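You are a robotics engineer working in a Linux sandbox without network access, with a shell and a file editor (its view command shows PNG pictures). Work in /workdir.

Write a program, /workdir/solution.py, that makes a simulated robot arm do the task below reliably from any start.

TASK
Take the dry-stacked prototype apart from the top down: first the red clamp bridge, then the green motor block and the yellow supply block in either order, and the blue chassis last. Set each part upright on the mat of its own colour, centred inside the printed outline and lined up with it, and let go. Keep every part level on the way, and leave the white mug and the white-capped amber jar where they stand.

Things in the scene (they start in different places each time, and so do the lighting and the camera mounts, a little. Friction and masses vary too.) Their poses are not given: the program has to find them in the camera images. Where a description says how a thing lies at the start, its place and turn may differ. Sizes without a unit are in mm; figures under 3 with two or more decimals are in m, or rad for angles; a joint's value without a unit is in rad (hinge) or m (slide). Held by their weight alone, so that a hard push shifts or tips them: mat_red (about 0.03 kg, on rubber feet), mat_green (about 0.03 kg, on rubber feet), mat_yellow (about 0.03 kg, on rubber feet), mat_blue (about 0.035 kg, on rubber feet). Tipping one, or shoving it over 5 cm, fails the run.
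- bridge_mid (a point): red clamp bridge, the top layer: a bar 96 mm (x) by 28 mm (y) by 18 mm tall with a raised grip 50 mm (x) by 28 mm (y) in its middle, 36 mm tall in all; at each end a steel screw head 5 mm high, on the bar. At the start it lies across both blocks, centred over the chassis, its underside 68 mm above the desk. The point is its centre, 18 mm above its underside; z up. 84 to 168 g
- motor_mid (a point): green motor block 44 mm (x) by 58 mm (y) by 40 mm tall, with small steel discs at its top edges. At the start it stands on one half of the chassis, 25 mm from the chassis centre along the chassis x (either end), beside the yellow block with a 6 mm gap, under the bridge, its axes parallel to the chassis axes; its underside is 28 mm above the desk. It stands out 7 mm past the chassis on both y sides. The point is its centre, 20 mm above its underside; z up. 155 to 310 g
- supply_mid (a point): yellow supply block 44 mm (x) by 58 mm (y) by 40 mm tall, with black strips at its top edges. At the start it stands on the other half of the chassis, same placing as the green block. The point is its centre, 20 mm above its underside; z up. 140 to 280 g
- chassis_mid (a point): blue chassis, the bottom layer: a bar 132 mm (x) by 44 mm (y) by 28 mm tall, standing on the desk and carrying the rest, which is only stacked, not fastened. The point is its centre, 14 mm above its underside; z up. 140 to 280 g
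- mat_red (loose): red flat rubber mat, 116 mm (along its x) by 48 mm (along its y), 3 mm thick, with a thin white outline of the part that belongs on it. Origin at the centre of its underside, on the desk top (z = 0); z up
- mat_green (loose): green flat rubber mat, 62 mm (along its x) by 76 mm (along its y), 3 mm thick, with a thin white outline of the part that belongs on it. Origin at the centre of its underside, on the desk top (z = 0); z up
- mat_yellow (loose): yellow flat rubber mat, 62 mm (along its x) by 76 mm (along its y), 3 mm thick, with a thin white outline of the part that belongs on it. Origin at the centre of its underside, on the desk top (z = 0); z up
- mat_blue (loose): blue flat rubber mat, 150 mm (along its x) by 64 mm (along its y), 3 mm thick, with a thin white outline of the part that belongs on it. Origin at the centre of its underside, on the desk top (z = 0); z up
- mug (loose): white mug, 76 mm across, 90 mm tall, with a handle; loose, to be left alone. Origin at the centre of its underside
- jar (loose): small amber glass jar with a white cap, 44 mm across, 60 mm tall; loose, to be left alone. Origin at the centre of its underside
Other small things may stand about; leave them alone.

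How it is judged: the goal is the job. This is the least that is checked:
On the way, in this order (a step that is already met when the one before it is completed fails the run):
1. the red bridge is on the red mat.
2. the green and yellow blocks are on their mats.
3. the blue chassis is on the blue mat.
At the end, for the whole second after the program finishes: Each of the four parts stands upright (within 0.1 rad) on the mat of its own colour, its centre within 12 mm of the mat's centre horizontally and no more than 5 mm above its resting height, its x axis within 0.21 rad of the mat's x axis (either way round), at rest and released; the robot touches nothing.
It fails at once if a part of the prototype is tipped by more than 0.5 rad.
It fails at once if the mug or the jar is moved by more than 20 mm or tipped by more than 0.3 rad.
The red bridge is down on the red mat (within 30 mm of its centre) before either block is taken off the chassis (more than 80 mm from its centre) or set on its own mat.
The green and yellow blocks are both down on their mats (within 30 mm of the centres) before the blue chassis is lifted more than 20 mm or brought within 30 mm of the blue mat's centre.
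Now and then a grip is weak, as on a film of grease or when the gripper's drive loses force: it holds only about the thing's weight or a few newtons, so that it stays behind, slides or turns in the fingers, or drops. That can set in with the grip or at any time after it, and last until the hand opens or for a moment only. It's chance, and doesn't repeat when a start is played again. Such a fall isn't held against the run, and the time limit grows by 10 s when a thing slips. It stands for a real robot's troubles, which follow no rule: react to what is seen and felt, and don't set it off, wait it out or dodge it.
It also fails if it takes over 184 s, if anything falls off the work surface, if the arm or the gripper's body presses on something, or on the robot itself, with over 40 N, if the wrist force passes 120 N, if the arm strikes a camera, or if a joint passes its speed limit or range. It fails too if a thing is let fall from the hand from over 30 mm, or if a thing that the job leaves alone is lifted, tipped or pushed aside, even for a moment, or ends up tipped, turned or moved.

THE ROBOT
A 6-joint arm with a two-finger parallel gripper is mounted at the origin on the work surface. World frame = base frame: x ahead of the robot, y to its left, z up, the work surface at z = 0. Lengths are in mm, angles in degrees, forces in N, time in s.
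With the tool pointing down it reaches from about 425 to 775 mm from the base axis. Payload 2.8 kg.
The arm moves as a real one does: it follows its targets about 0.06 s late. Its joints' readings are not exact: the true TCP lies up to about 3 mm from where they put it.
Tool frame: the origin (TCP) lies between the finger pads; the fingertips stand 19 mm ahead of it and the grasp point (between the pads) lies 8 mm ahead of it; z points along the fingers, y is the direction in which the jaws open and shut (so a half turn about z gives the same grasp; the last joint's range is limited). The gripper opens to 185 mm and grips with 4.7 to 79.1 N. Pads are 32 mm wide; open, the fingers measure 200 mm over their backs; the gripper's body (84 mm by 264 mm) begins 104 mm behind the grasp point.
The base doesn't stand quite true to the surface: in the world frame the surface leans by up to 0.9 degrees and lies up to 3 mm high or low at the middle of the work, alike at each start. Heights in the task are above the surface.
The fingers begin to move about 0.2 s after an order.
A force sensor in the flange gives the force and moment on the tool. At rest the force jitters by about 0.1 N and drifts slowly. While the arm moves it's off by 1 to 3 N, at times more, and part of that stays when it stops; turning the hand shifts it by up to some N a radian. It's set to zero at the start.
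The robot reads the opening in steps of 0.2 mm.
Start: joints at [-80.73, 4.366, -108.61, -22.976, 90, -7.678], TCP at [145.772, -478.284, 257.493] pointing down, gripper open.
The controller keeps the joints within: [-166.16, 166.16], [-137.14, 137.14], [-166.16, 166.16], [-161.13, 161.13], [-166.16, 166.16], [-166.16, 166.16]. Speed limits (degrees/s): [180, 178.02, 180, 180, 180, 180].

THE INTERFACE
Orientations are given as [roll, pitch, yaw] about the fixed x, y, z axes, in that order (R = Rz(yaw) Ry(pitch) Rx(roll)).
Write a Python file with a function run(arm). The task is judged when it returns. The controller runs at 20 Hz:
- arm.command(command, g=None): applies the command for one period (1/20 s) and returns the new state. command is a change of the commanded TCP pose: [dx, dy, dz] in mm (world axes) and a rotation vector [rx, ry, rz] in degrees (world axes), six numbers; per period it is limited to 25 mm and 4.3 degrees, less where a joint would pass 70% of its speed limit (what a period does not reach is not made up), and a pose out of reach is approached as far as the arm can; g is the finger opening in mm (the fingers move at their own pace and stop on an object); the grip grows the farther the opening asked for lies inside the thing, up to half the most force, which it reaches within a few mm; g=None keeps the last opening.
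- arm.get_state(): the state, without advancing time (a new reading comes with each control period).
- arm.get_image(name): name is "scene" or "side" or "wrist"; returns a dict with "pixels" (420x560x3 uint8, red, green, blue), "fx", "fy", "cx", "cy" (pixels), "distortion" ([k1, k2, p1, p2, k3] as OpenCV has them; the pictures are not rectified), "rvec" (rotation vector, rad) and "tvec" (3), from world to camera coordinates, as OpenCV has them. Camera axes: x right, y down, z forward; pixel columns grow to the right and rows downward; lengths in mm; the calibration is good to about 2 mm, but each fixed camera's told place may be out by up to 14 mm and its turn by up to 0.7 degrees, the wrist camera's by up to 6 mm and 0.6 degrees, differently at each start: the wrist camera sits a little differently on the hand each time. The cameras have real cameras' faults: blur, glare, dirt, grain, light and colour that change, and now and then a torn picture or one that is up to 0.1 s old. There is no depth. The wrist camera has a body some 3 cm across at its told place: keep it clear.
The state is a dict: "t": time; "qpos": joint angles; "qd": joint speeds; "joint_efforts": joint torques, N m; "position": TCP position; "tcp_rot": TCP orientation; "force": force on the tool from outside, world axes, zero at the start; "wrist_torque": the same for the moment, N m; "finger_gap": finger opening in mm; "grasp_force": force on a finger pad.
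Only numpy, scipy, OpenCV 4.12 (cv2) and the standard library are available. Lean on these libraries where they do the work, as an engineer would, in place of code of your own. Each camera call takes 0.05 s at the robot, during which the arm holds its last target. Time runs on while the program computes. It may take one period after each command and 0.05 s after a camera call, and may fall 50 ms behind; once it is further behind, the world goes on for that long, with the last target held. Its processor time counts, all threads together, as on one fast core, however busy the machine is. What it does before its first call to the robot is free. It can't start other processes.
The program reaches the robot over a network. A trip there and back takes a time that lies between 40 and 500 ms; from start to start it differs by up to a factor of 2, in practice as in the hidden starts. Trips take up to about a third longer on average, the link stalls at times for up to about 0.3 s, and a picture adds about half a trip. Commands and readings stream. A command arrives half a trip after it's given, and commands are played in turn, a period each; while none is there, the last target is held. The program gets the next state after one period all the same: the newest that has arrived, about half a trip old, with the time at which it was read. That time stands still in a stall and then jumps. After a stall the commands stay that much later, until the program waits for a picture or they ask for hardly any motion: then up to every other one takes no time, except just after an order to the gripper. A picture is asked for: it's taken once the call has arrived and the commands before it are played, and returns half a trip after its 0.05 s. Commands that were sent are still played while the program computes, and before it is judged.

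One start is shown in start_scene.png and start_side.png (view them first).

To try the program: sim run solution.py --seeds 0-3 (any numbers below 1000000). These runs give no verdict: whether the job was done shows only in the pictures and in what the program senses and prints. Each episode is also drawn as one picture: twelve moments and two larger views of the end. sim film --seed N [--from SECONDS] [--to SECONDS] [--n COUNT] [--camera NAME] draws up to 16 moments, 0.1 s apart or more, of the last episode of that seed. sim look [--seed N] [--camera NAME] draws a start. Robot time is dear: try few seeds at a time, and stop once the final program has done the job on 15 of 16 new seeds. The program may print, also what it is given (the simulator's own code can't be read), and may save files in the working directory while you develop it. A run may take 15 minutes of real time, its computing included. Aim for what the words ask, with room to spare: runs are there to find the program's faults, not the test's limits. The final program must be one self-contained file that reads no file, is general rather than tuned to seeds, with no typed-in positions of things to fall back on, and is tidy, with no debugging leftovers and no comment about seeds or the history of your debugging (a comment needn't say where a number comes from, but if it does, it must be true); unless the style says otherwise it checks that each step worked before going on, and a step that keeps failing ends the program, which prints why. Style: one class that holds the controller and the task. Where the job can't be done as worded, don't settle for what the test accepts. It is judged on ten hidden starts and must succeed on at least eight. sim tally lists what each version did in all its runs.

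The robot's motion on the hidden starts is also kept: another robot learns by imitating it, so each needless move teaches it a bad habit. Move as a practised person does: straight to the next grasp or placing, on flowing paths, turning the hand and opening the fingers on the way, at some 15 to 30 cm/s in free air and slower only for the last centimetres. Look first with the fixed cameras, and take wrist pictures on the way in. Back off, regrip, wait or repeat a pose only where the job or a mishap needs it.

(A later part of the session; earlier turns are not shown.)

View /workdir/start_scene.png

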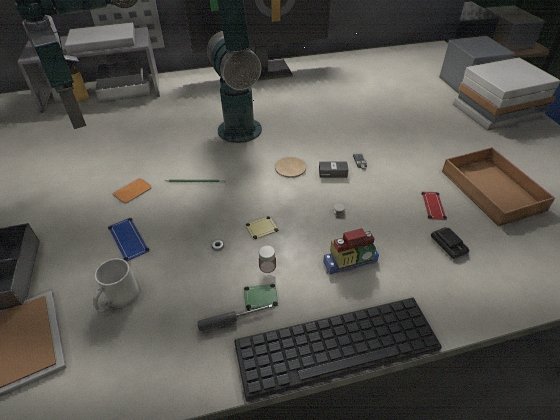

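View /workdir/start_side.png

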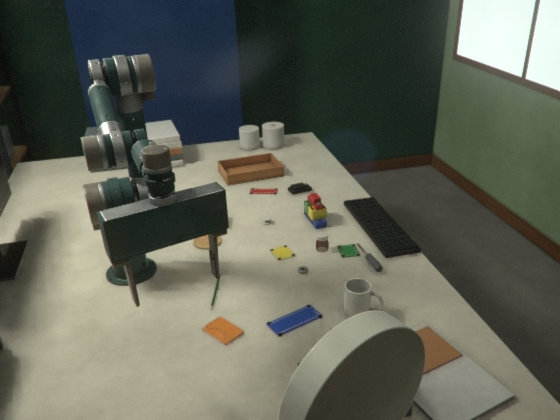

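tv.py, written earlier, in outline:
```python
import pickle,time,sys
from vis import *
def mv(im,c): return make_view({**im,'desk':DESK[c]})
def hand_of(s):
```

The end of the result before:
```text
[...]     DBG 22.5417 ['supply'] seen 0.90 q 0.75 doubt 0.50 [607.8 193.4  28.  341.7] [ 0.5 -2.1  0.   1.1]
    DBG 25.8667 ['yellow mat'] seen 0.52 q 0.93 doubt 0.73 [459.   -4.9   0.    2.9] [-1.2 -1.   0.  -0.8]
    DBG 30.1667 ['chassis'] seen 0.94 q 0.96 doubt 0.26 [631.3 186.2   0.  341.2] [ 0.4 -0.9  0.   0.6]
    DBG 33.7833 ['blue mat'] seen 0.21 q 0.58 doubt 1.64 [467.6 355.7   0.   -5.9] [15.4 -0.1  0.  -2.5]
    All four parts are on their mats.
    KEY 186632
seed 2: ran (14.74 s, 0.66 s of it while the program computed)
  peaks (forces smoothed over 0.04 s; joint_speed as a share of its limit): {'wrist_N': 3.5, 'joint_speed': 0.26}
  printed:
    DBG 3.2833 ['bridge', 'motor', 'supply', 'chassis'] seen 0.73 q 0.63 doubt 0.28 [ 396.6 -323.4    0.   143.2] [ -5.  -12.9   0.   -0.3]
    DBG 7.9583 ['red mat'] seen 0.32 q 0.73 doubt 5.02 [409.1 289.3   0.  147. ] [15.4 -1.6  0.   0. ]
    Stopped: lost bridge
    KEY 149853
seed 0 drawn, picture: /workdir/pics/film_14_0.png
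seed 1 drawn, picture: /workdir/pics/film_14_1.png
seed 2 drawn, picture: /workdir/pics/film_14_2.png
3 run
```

```bash
cd /workdir; export OMP_NUM_THREADS=1 OPENBLAS_NUM_THREADS=1; cat > show.py <<'E'
from tv import *
T=[]
for s in sys.argv[1:]:
    log,pics,m=pickle.load(open(f'data/r{s}.pkl','rb'))
    for i,p in enumerate(pics):
        if p['cam']!='wrist' or p['st']['t']<2: continue
        v=remounted(make_view(p['im']),m);h=hand_of(p['st'])[0];hide_hand(v,h,p['st']['finger_gap'])
        P=dict(pics[min(i+1,len(pics)-1)]['poses']) if p['held'] else dict(p['poses'])
        if p['held']: P[p['held']]=h-[0,0,8,0]
        I=draw(p['im'],v,P)[190:700,330:700].copy();cv2.putText(I,'%s %.1f'%(s,p['st']['t']),(5,20),0,.6,(0,0,255),2);T.append(I)
while len(T)%5:T.append(0*T[0])
cv2.imwrite('m.png',np.vstack([np.hstack(T[i:i+5]) for i in range(0,len(T),5)]))
E
cat > lg.py <<'E'
from tv import *
log,pics,m=pickle.load(open(f'data/r{sys.argv[1]}.pkl','rb'))
for c,g,s,h in log:
    if float(sys.argv[2])<=s['t']<=float(sys.argv[3]): print('%.2f'%s['t'],c[:3].round(1),g,hand_of(s)[0][:3].round(1),'Fz %.1f gap %.1f gf %.1f'%(s['force'][2],s['finger_gap'],s['grasp_force']))
E
python3 show.py 0 1; python3 lg.py 2 3.2 14 | awk 'NR%2'; python3 lg.py 0 15.3 18
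```

View /workdir/m.png

View /workdir/pics/film_14_2.png

```text
3.41 [ 401.6 -310.5  159. ] None [ 401.7 -310.4  160.3] Fz 0.2 gap 47.9 gf 0.0
3.51 [ 400.9 -312.4  158. ] None [ 401.8 -310.4  160. ] Fz 0.3 gap 47.9 gf 0.0
3.60 [ 398.4 -318.7  152.3] None [ 401.9 -310.6  159.8] Fz 0.5 gap 47.9 gf 0.0
3.68 [ 396.7 -323.1  139.6] None [ 401.5 -313.2  159. ] Fz 1.0 gap 47.9 gf 0.0
3.81 [ 396.6 -323.4  122.1] None [ 401.  -324.1  153.3] Fz 2.4 gap 47.9 gf 0.0
3.91 [ 396.6 -323.4  103.8] None [ 399.6 -327.4  138.6] Fz 0.2 gap 47.9 gf 0.0
4.01 [ 396.6 -323.4   88.2] None [ 399.5 -327.4  124. ] Fz 1.1 gap 47.9 gf 0.0
4.10 [ 396.6 -323.4   79. ] None [ 399.3 -327.1  107. ] Fz -0.3 gap 47.9 gf 0.0
4.21 [ 396.6 -323.4   76.2] None [ 398.4 -325.9   88.6] Fz -0.7 gap 47.9 gf 0.0
4.28 [ 396.6 -323.4   76. ] 26.0 [ 398.  -325.4   81.3] Fz -0.7 gap 47.9 gf 0.0
4.38 [ 396.6 -323.4   76. ] 26.0 [ 397.8 -325.1   77.1] Fz -0.2 gap 47.9 gf 0.0
4.50 [ 396.6 -323.4   76. ] 26.0 [ 397.6 -324.9   76.9] Fz 0.7 gap 47.9 gf 0.0
4.61 [ 396.6 -323.4   76. ] 26.0 [ 397.2 -324.5   76.4] Fz 0.6 gap 47.3 gf 0.0
4.70 [ 396.6 -323.4   76. ] 26.0 [ 396.8 -324.2   76.1] Fz 0.6 gap 35.0 gf 0.0
4.73 [ 396.6 -323.4   76. ] 26.0 [ 396.7 -324.2   76.1] Fz 0.7 gap 30.4 gf 0.0
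4.90 [ 396.6 -323.4   76. ] 26.0 [ 396.4 -324.1   76.3] Fz -1.1 gap 27.9 gf 39.6
5.00 [ 396.6 -323.4   76. ] None [ 396.4 -324.2   76.6] Fz -1.2 gap 27.9 gf 19.6
5.11 [ 396.6 -323.4   77. ] None [ 396.5 -324.2   76.7] Fz -1.3 gap 27.9 gf 17.1
5.17 [ 396.7 -322.    82.8] None [ 396.5 -324.2   76.8] Fz -1.3 gap 27.9 gf 17.0
5.30 [ 397.8 -314.1   95.6] None [ 396.3 -324.1   78.4] Fz -1.9 gap 27.9 gf 17.0
5.39 [ 400.4 -296.2  110.5] None [ 393.7 -320.9   82.2] Fz -3.5 gap 27.9 gf 17.0
5.51 [ 403.8 -271.3  119.9] None [ 394.5 -310.8   98.1] Fz -2.8 gap 27.9 gf 17.0
5.60 [ 407.4 -244.5  122.8] None [ 400.4 -296.   115.4] Fz 0.9 gap 27.9 gf 17.0
5.71 [ 411. -217.  123.] None [ 405.7 -268.9  126.1] Fz 0.3 gap 27.9 gf 17.0
5.81 [ 414.3 -188.9  123. ] None [ 408.4 -240.3  126.4] Fz -1.7 gap 27.9 gf 17.0
5.91 [ 417.3 -160.2  123. ] None [ 410.6 -211.4  124.5] Fz -0.9 gap 27.9 gf 17.0
6.01 [ 419.9 -131.   123. ] None [ 413.9 -183.1  124.1] Fz -1.7 gap 27.9 gf 17.0
6.08 [ 422.1 -101.2  123. ] None [ 416.3 -161.5  124.2] Fz -1.0 gap 27.9 gf 17.0
6.21 [423.7 -71.  123. ] None [ 419.3 -132.3  124.3] Fz -1.4 gap 27.9 gf 17.0
6.31 [424.6 -40.5 123. ] None [ 421.5 -102.8  124.2] Fz -1.7 gap 27.9 gf 17.0
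6.41 [424.8  -9.8 123. ] None [423.1 -72.4 124.2] Fz -1.8 gap 27.9 gf 17.0
6.51 [424.3  20.9 123. ] None [424.2 -41.9 124.2] Fz -0.7 gap 27.9 gf 17.0
6.58 [423.1  51.5 123. ] None [424.5 -21.4 124.2] Fz -2.5 gap 27.9 gf 17.0
6.69 [421.1  81.8 123. ] None [424.2  14.3 124.3] Fz -2.3 gap 27.9 gf 17.0
6.79 [418.6 111.6 123. ] None [422.   44.9 124.4] Fz -0.8 gap 27.9 gf 17.0
6.91 [415.5 140.9 123. ] None [418.9  80.  124.3] Fz -0.3 gap 27.9 gf 17.0
7.01 [412.  169.6 123. ] None [417.5 108.5 125. ] Fz -1.2 gap 27.9 gf 17.0
7.07 [408.2 197.7 123. ] None [416.3 124.4 125.2] Fz -1.2 gap 27.9 gf 17.0
7.21 [404.2 225.1 123. ] None [411.8 164.9 125.2] Fz -0.7 gap 27.9 gf 17.0
7.31 [400.1 251.7 123. ] None [408.2 192.8 125.2] Fz -0.7 gap 27.9 gf 17.0
7.41 [396.5 273.8 123. ] None [404.4 220.1 125.2] Fz -1.3 gap 27.9 gf 17.0
7.46 [394.4 286.7 123. ] None [402.4 233.5 125.2] Fz -1.2 gap 27.9 gf 17.0
7.60 [393.7 290.7 123. ] None [397.4 267.6 125.3] Fz -0.6 gap 27.9 gf 17.0
8.05 [393.7 290.9 122.9] None [394.1 289.  124.1] Fz -1.0 gap 27.9 gf 17.0
8.16 [393.7 290.9 121. ] None [394.  289.5 124. ] Fz -1.0 gap 27.9 gf 17.0
8.22 [393.7 290.9 114.4] None [393.8 289.7 123.7] Fz -0.8 gap 27.9 gf 17.0
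8.36 [393.7 290.9 101.4] None [395.3 291.  121.7] Fz -0.3 gap 27.9 gf 17.0
8.43 [393.7 290.9  83.6] None [396.7 291.9 118.4] Fz 0.9 gap 27.9 gf 17.0
8.53 [393.7 290.9  64.1] None [396.3 291.7 104.6] Fz -0.5 gap 27.9 gf 17.0
8.66 [393.7 290.9  45.1] None [396.3 291.8  82.7] Fz -1.2 gap 27.9 gf 17.0
8.73 [393.7 290.9  29.3] None [395.7 291.5  67.1] Fz -2.6 gap 27.9 gf 17.0
8.86 [393.7 290.9  19.2] None [394.9 291.2  42.4] Fz -1.5 gap 27.9 gf 17.0
8.96 [393.7 290.9  14.6] None [394.2 290.8  26.7] Fz -2.3 gap 27.9 gf 17.0
9.06 [393.7 290.9  13.3] None [393.9 290.7  17.2] Fz -1.6 gap 27.9 gf 17.0
9.16 [393.7 290.9  12.6] None [394.  290.8  14. ] Fz -2.0 gap 27.9 gf 17.0
9.26 [393.7 290.9  11.9] None [394.4 291.   14.3] Fz -1.4 gap 27.9 gf 17.0
9.35 [393.7 290.9  11.2] None [394.5 291.1  14.4] Fz -0.9 gap 27.9 gf 17.0
9.46 [393.7 290.9  10.5] None [394.2 290.9  13.4] Fz -0.4 gap 27.9 gf 17.0
9.55 [393.7 290.9   9.8] None [393.9 290.7  12.4] Fz -1.0 gap 27.9 gf 17.0
9.62 [393.7 290.9   9.1] None [393.8 290.7  11.8] Fz -0.2 gap 27.9 gf 17.0
9.75 [393.7 290.9   8.4] None [393.8 290.7  10.9] Fz 2.3 gap 27.9 gf 17.0
9.85 [393.7 290.9   7.7] None [393.8 290.8  10.4] Fz 1.9 gap 27.9 gf 17.0
9.96 [393.7 290.9   7. ] None [393.8 290.8   9.9] Fz 1.7 gap 27.9 gf 17.0
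10.06 [393.7 290.9   6.3] None [393.7 290.8   9.1] Fz 2.2 gap 27.9 gf 17.0
10.16 [393.7 290.9   5.6] None [393.7 290.8   8.3] Fz 1.7 gap 27.9 gf 17.0
10.21 [393.7 290.9   4.9] None [393.7 290.8   8. ] Fz 1.7 gap 27.9 gf 17.0
10.35 [393.7 290.9   4.9] None [393.6 290.7   6.9] Fz 1.6 gap 27.9 gf 17.0
10.43 [393.7 290.9   4.9] None [393.6 290.7   6.3] Fz 2.1 gap 27.9 gf 17.0
10.54 [393.7 290.9   4.9] None [393.4 290.6   5.5] Fz 1.5 gap 27.9 gf 17.0
10.66 [393.7 290.9   4.9] None [393.4 290.6   5.5] Fz 1.5 gap 27.9 gf 17.0
10.73 [393.7 290.9   4.9] 90 [393.4 290.6   5.5] Fz 1.7 gap 27.9 gf 17.0
10.86 [393.7 290.9   5.9] 90 [393.4 290.6   5.5] Fz 1.8 gap 27.9 gf 17.0
10.92 [393.7 290.9  11.9] 90 [393.4 290.6   5.5] Fz 1.7 gap 27.9 gf 17.0
11.06 [393.7 290.9  25.2] 90 [393.2 290.4   5.6] Fz -1.2 gap 27.9 gf 17.0
11.12 [393.7 290.9  43.6] 90 [391.7 289.4   7.2] Fz -0.8 gap 29.2 gf 0.0
11.26 [393.7 290.9  62.9] 90 [388.6 287.6  21.6] Fz -1.7 gap 49.8 gf 0.0
11.32 [393.7 290.9  82.3] 90 [388.7 287.6  33.9] Fz -1.2 gap 62.2 gf 0.0
11.45 [393.7 290.9 101.6] 90 [390.  288.2  59.5] Fz 0.5 gap 84.7 gf 0.0
11.53 [393.7 290.9 120.8] 90 [390.3 288.3  75.9] Fz -0.4 gap 89.1 gf 0.0
11.64 [393.7 290.9 137.2] 90 [390.7 288.4  96.7] Fz 0.2 gap 89.9 gf 0.0
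11.73 [393.7 290.9 146.8] 90 [390.5 288.2 112.5] Fz -0.7 gap 89.9 gf 0.0
11.86 [393.7 290.9 149.8] 90 [391.5 288.7 134.6] Fz 1.0 gap 89.9 gf 0.0
15.45 [682.2 -45.1 123. ] None [681.6 -45.4 124.8] Fz -3.0 gap 58.1 gf 39.2
15.49 [681.9 -45.1 122.9] None [681.5 -45.4 124.8] Fz -3.1 gap 58.1 gf 39.2
15.55 [680.8 -45.  122.4] None [681.5 -45.4 124.7] Fz -3.4 gap 58.1 gf 39.2
15.58 [678.4 -44.7 121. ] None [681.6 -45.4 124.6] Fz -2.8 gap 58.1 gf 39.2
15.65 [675.6 -44.4 118.5] None [681.6 -45.4 124.6] Fz -2.7 gap 58.1 gf 39.2
15.70 [673.3 -44.1 114.4] None [681.3 -45.4 124. ] Fz -1.2 gap 58.1 gf 39.2
15.76 [672.1 -44.  108.7] None [679.1 -45.2 121.1] Fz -1.9 gap 58.1 gf 39.2
15.80 [671.8 -43.9 101.4] None [676.4 -45.  117.8] Fz -2.1 gap 58.1 gf 39.2
15.84 [671.8 -43.9  92.9] None [673.9 -44.7 114.1] Fz -4.3 gap 58.1 gf 39.2
15.88 [671.8 -43.9  83.6] None [672.9 -44.6 111.4] Fz -1.9 gap 58.1 gf 39.2
15.96 [671.8 -43.9  73.9] None [673.2 -44.7 102.2] Fz -1.4 gap 58.1 gf 39.2
16.01 [671.8 -43.9  64.1] None [673.6 -44.8  93.8] Fz -0.6 gap 58.1 gf 39.2
16.05 [671.8 -43.9  54.4] None [673.6 -44.8  85.6] Fz -2.1 gap 58.1 gf 39.2
16.09 [671.8 -43.9  45.1] None [673.4 -44.7  76.9] Fz -2.4 gap 58.1 gf 39.2
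16.13 [671.8 -43.9  36.6] None [673.  -44.7  68.1] Fz -3.4 gap 58.1 gf 39.2
16.20 [671.8 -43.9  29.3] None [672.7 -44.6  54.5] Fz -3.8 gap 58.1 gf 39.2
16.26 [671.8 -43.9  23.6] None [672.3 -44.6  43.5] Fz -3.8 gap 58.1 gf 39.2
16.31 [671.8 -43.9  19.2] None [671.2 -44.4  35.9] Fz -4.6 gap 58.1 gf 39.2
16.35 [671.8 -43.9  16.3] None [671.8 -44.5  31.7] Fz -2.6 gap 58.1 gf 39.2
16.40 [671.8 -43.9  14.6] None [672.4 -44.6  26.8] Fz -3.0 gap 58.1 gf 39.2
16.40 [671.8 -43.9  13.7] None [672.4 -44.6  26.8] Fz -3.0 gap 58.1 gf 39.2
16.51 [671.8 -43.9  13.3] None [672.1 -44.6  18. ] Fz -3.5 gap 58.1 gf 39.2
16.56 [671.8 -43.9  12.9] None [671.7 -44.5  15.6] Fz -4.0 gap 58.1 gf 39.2
16.61 [671.8 -43.9  12.6] None [671.6 -44.5  14.7] Fz -3.7 gap 58.1 gf 39.2
16.66 [671.8 -43.9  12.2] None [672.  -44.6  14.7] Fz -2.7 gap 58.1 gf 39.2
16.71 [671.8 -43.9  11.9] None [672.4 -44.6  14.9] Fz -2.5 gap 58.1 gf 39.2
16.74 [671.8 -43.9  11.5] None [672.5 -44.6  14.8] Fz -2.7 gap 58.1 gf 39.2
16.81 [671.8 -43.9  11.2] None [672.6 -44.7  14.6] Fz -2.9 gap 58.1 gf 39.2
16.86 [671.8 -43.9  10.8] None [672.5 -44.6  14.1] Fz -2.5 gap 58.1 gf 39.2
16.91 [671.8 -43.9  10.5] None [672.2 -44.6  13.4] Fz -2.8 gap 58.1 gf 39.2
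16.96 [671.8 -43.9  10.1] None [672.  -44.5  12.7] Fz -3.0 gap 58.1 gf 39.2
17.01 [671.8 -43.9   9.8] None [671.9 -44.5  12.1] Fz -2.7 gap 58.1 gf 39.2
17.06 [671.8 -43.9   9.4] None [672.  -44.5  11.9] Fz 0.8 gap 58.1 gf 39.2
17.11 [671.8 -43.9   9.1] 78.14000000000001 [672.2 -44.6  11.7] Fz 2.3 gap 58.1 gf 39.2
17.16 [671.8 -43.9  11.9] None [672.4 -44.6  11.6] Fz 3.5 gap 58.1 gf 39.2
17.21 [671.8 -43.9  11.9] None [672.5 -44.6  11.5] Fz 4.8 gap 58.1 gf 39.2
17.26 [671.8 -43.9  11.9] None [672.7 -44.6  11.4] Fz 8.7 gap 58.1 gf 39.2
17.62 [671.8 -43.9  11.9] 78.0 [671.5 -44.5  10.7] Fz -0.7 gap 76.0 gf 0.0
17.67 [671.8 -43.9  12. ] 78.0 [671.5 -44.5  11. ] Fz -0.2 gap 77.4 gf 0.0
17.71 [671.8 -43.9  12.9] 78.0 [671.6 -44.5  11.3] Fz -0.3 gap 77.9 gf 0.0
17.77 [671.8 -43.9  14.9] 78.0 [671.7 -44.5  11.8] Fz -0.3 gap 78.0 gf 0.0
17.81 [671.8 -43.9  18.7] 78.0 [671.6 -44.5  12.1] Fz -0.5 gap 78.0 gf 0.0
17.86 [671.8 -43.9  24.3] 78.0 [671.3 -44.5  12.7] Fz -1.1 gap 78.2 gf 0.0
17.91 [671.8 -43.9  31.6] 78.0 [670.7 -44.4  14.1] Fz -1.4 gap 78.2 gf 0.0
17.97 [671.8 -43.9  40.2] 78.0 [669.7 -44.2  17.5] Fz -0.9 gap 78.0 gf 0.0
```

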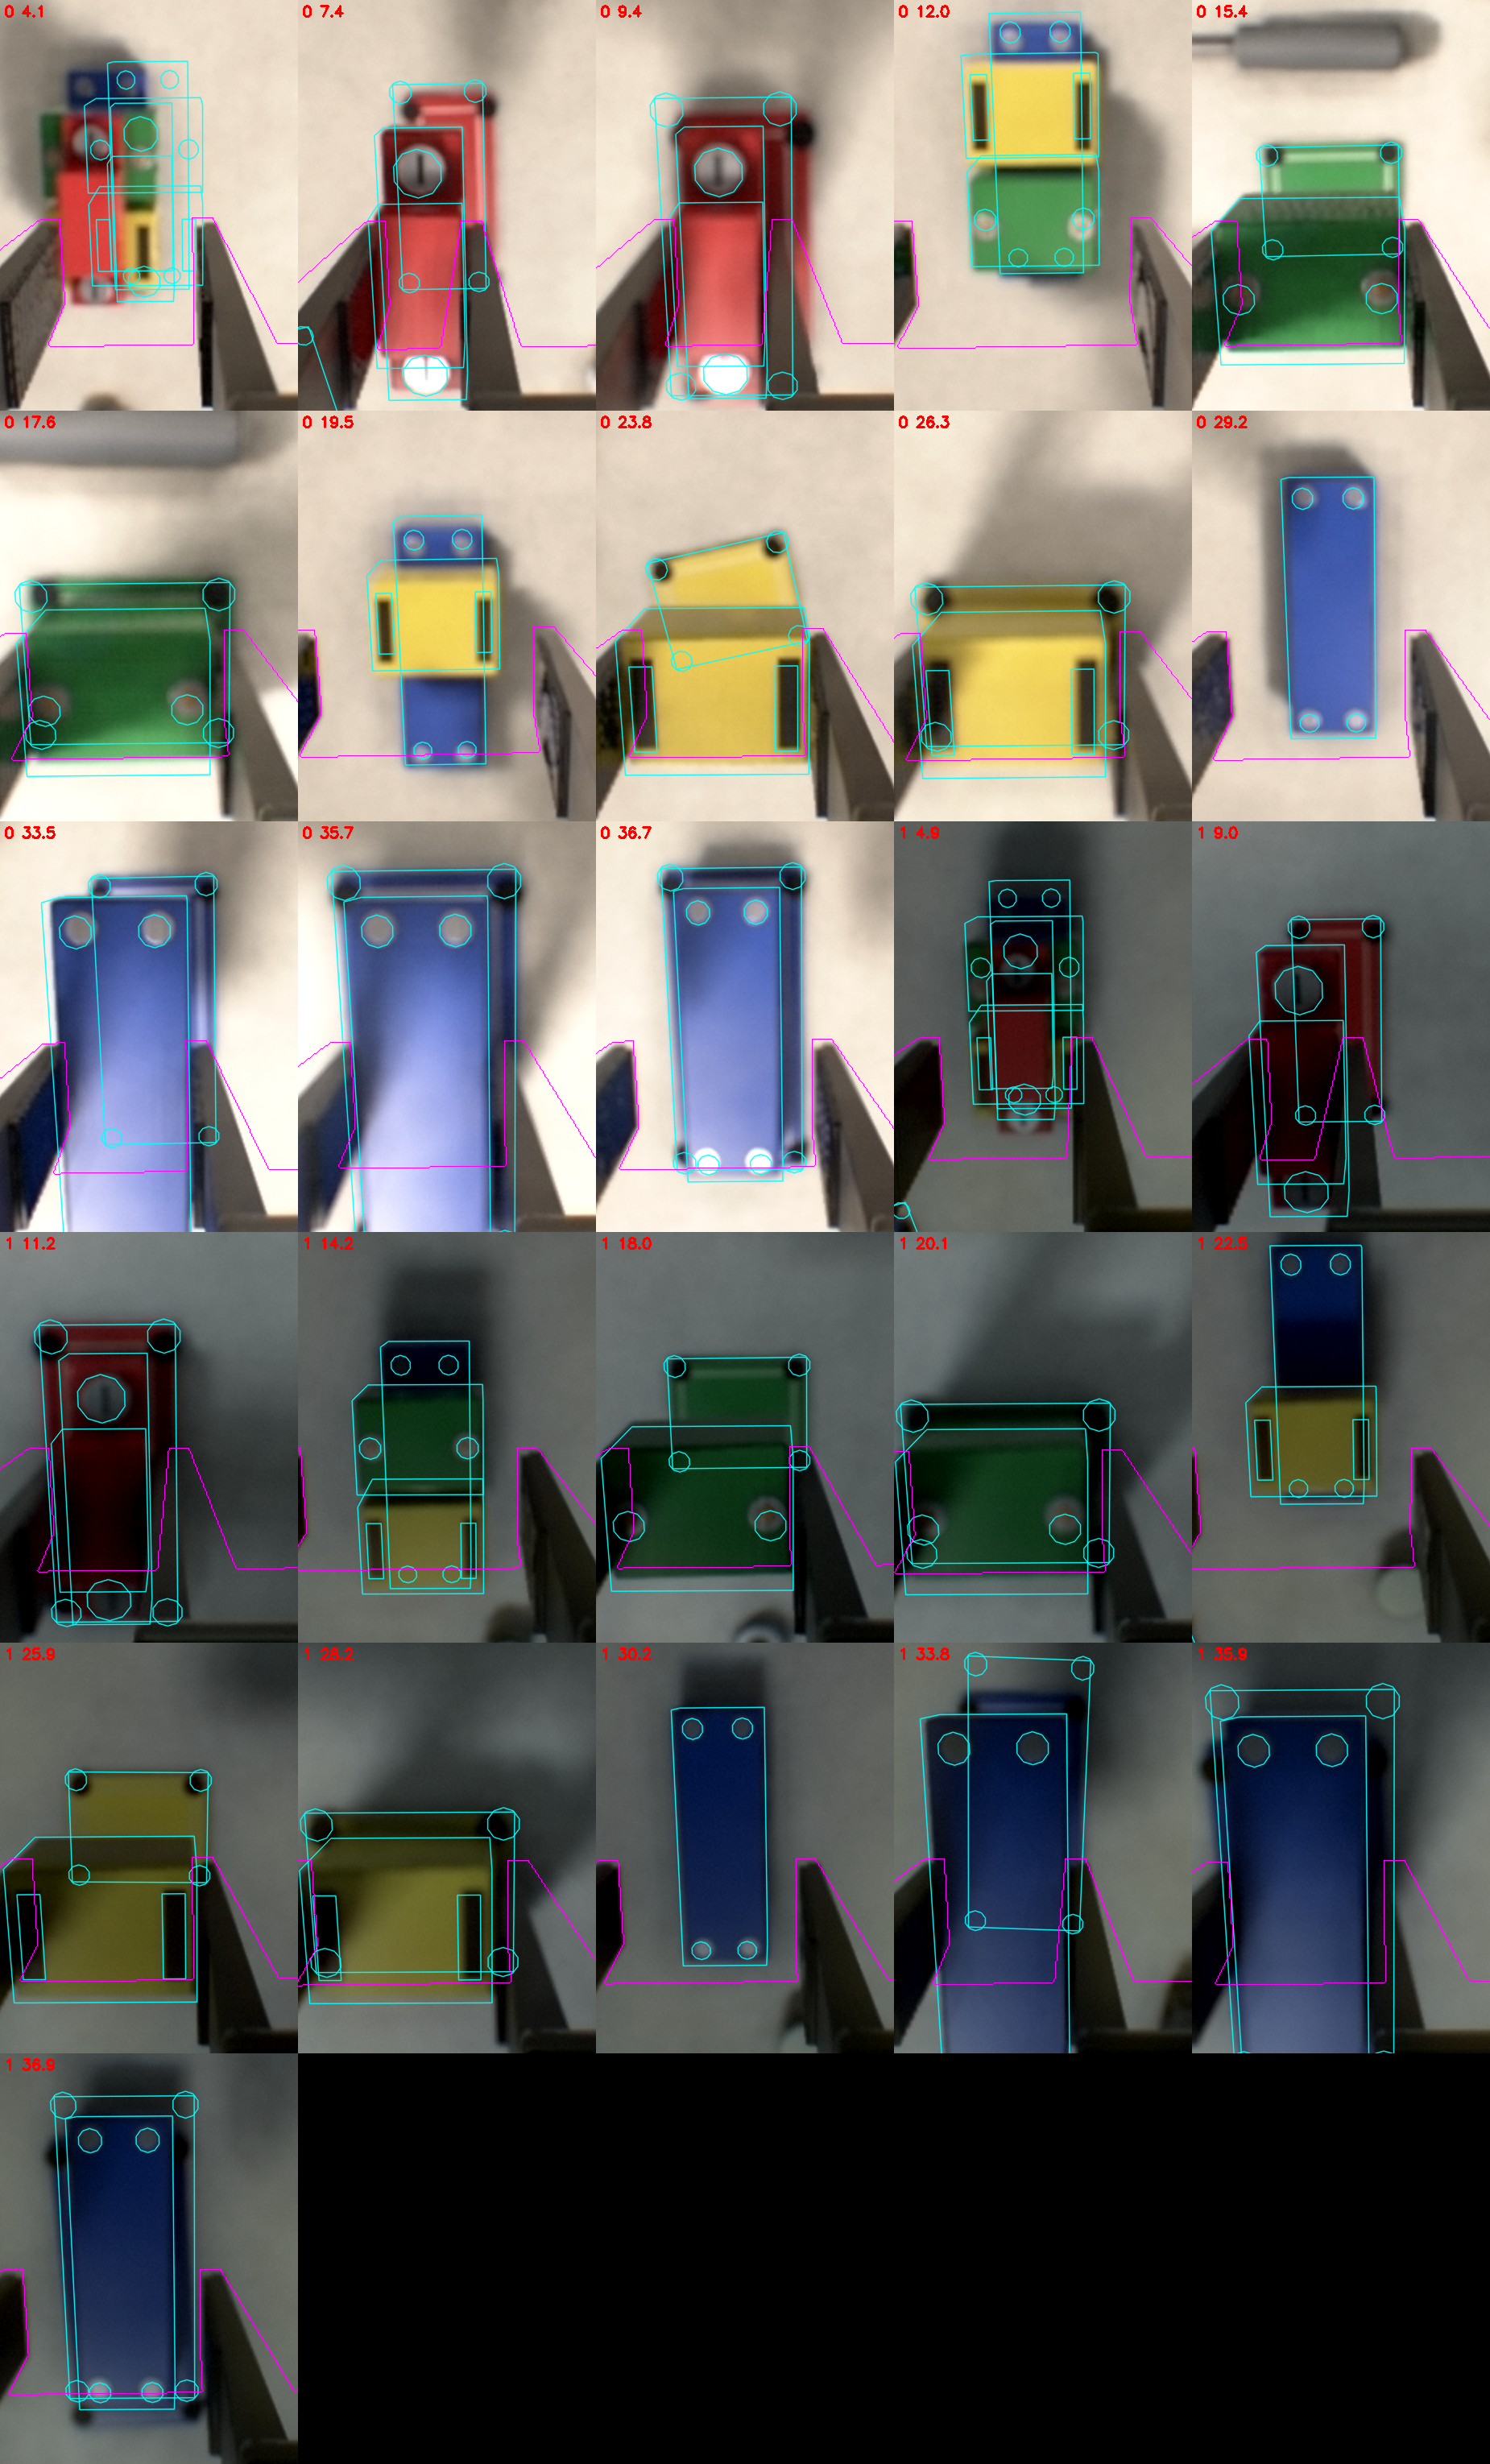

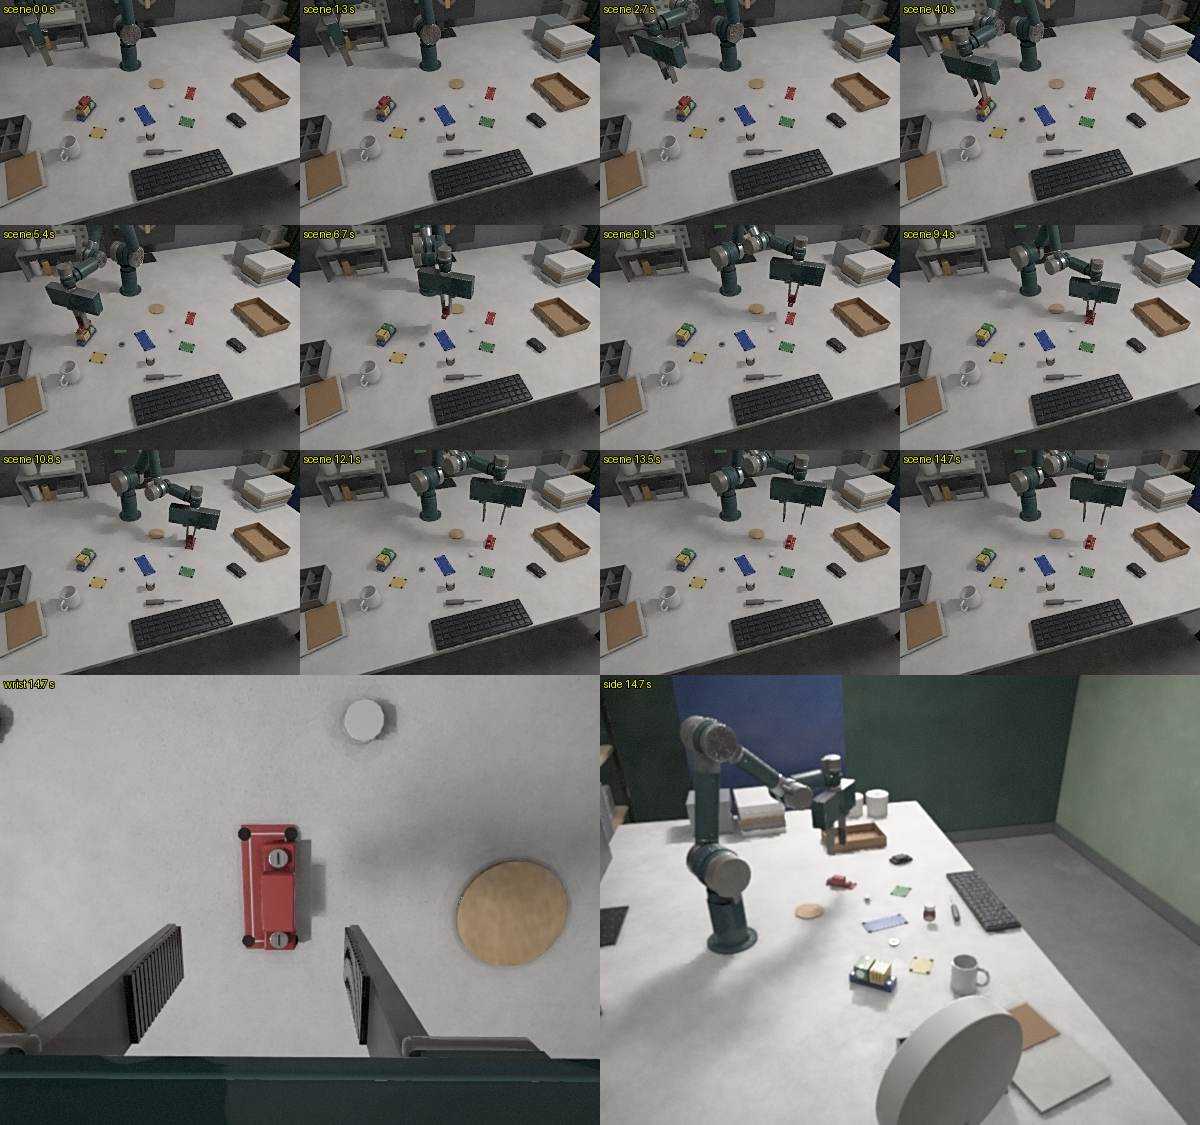

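```bash
cd /workdir; export OMP_NUM_THREADS=1 OPENBLAS_NUM_THREADS=1; cat > gf.py <<'E'
from tv import *
from itertools import groupby
for s in sys.argv[1:]:
    log,pics,m=pickle.load(open(f'data/r{s}.pkl','rb'))
    for h,g in groupby(log,lambda l:l[3]):
        g=list(g)
        if h: print(s,h,[(round(float(list(x)[0][2]['t']),1),k) for k,x in groupby(g,lambda l:2*round(l[2]['grasp_force']/2))],'end z %.1f'%hand_of(g[-1][2])[0][2])
E
python3 gf.py 0 1 2
cat > t7.py <<'E'
from tv import *
T=[]
for s,t,l in((0,7.4,1),(1,33.8,4),(2,7.96,1),(0,15.4,2),(0,12,2),(1,22.5,3)):
    log,pics,m=pickle.load(open(f'data/r{s}.pkl','rb'));p=min(pics,key=lambda p:abs(p['st']['t']-t));v=make_view(p['im'])
    T.append(np.vstack([x[60:340,130:400] for x in(p['im']['pixels'][...,::-1],np.dstack([np.uint8(np.clip(v.vividness[l]*350,0,255))]*3),np.dstack([np.uint8(v.masks[l]*255)]*3))]))
cv2.imwrite('m.png',np.hstack(T))
E
python3 t7.py
```

View /workdir/m.png

```text
0 bridge [(5.7, 40)] end z 11.8
0 motor [(13.6, 40)] end z 11.4
0 supply [(21.0, 40)] end z 11.7
0 chassis [(30.9, 40)] end z 13.2
1 bridge [(6.4, 40)] end z 11.8
1 motor [(15.7, 40)] end z 11.4
1 supply [(24.0, 40)] end z 10.9
1 chassis [(31.8, 40)] end z 11.7
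2 bridge [(5.0, 20), (5.1, 18), (11.1, 0)] end z 134.6
```

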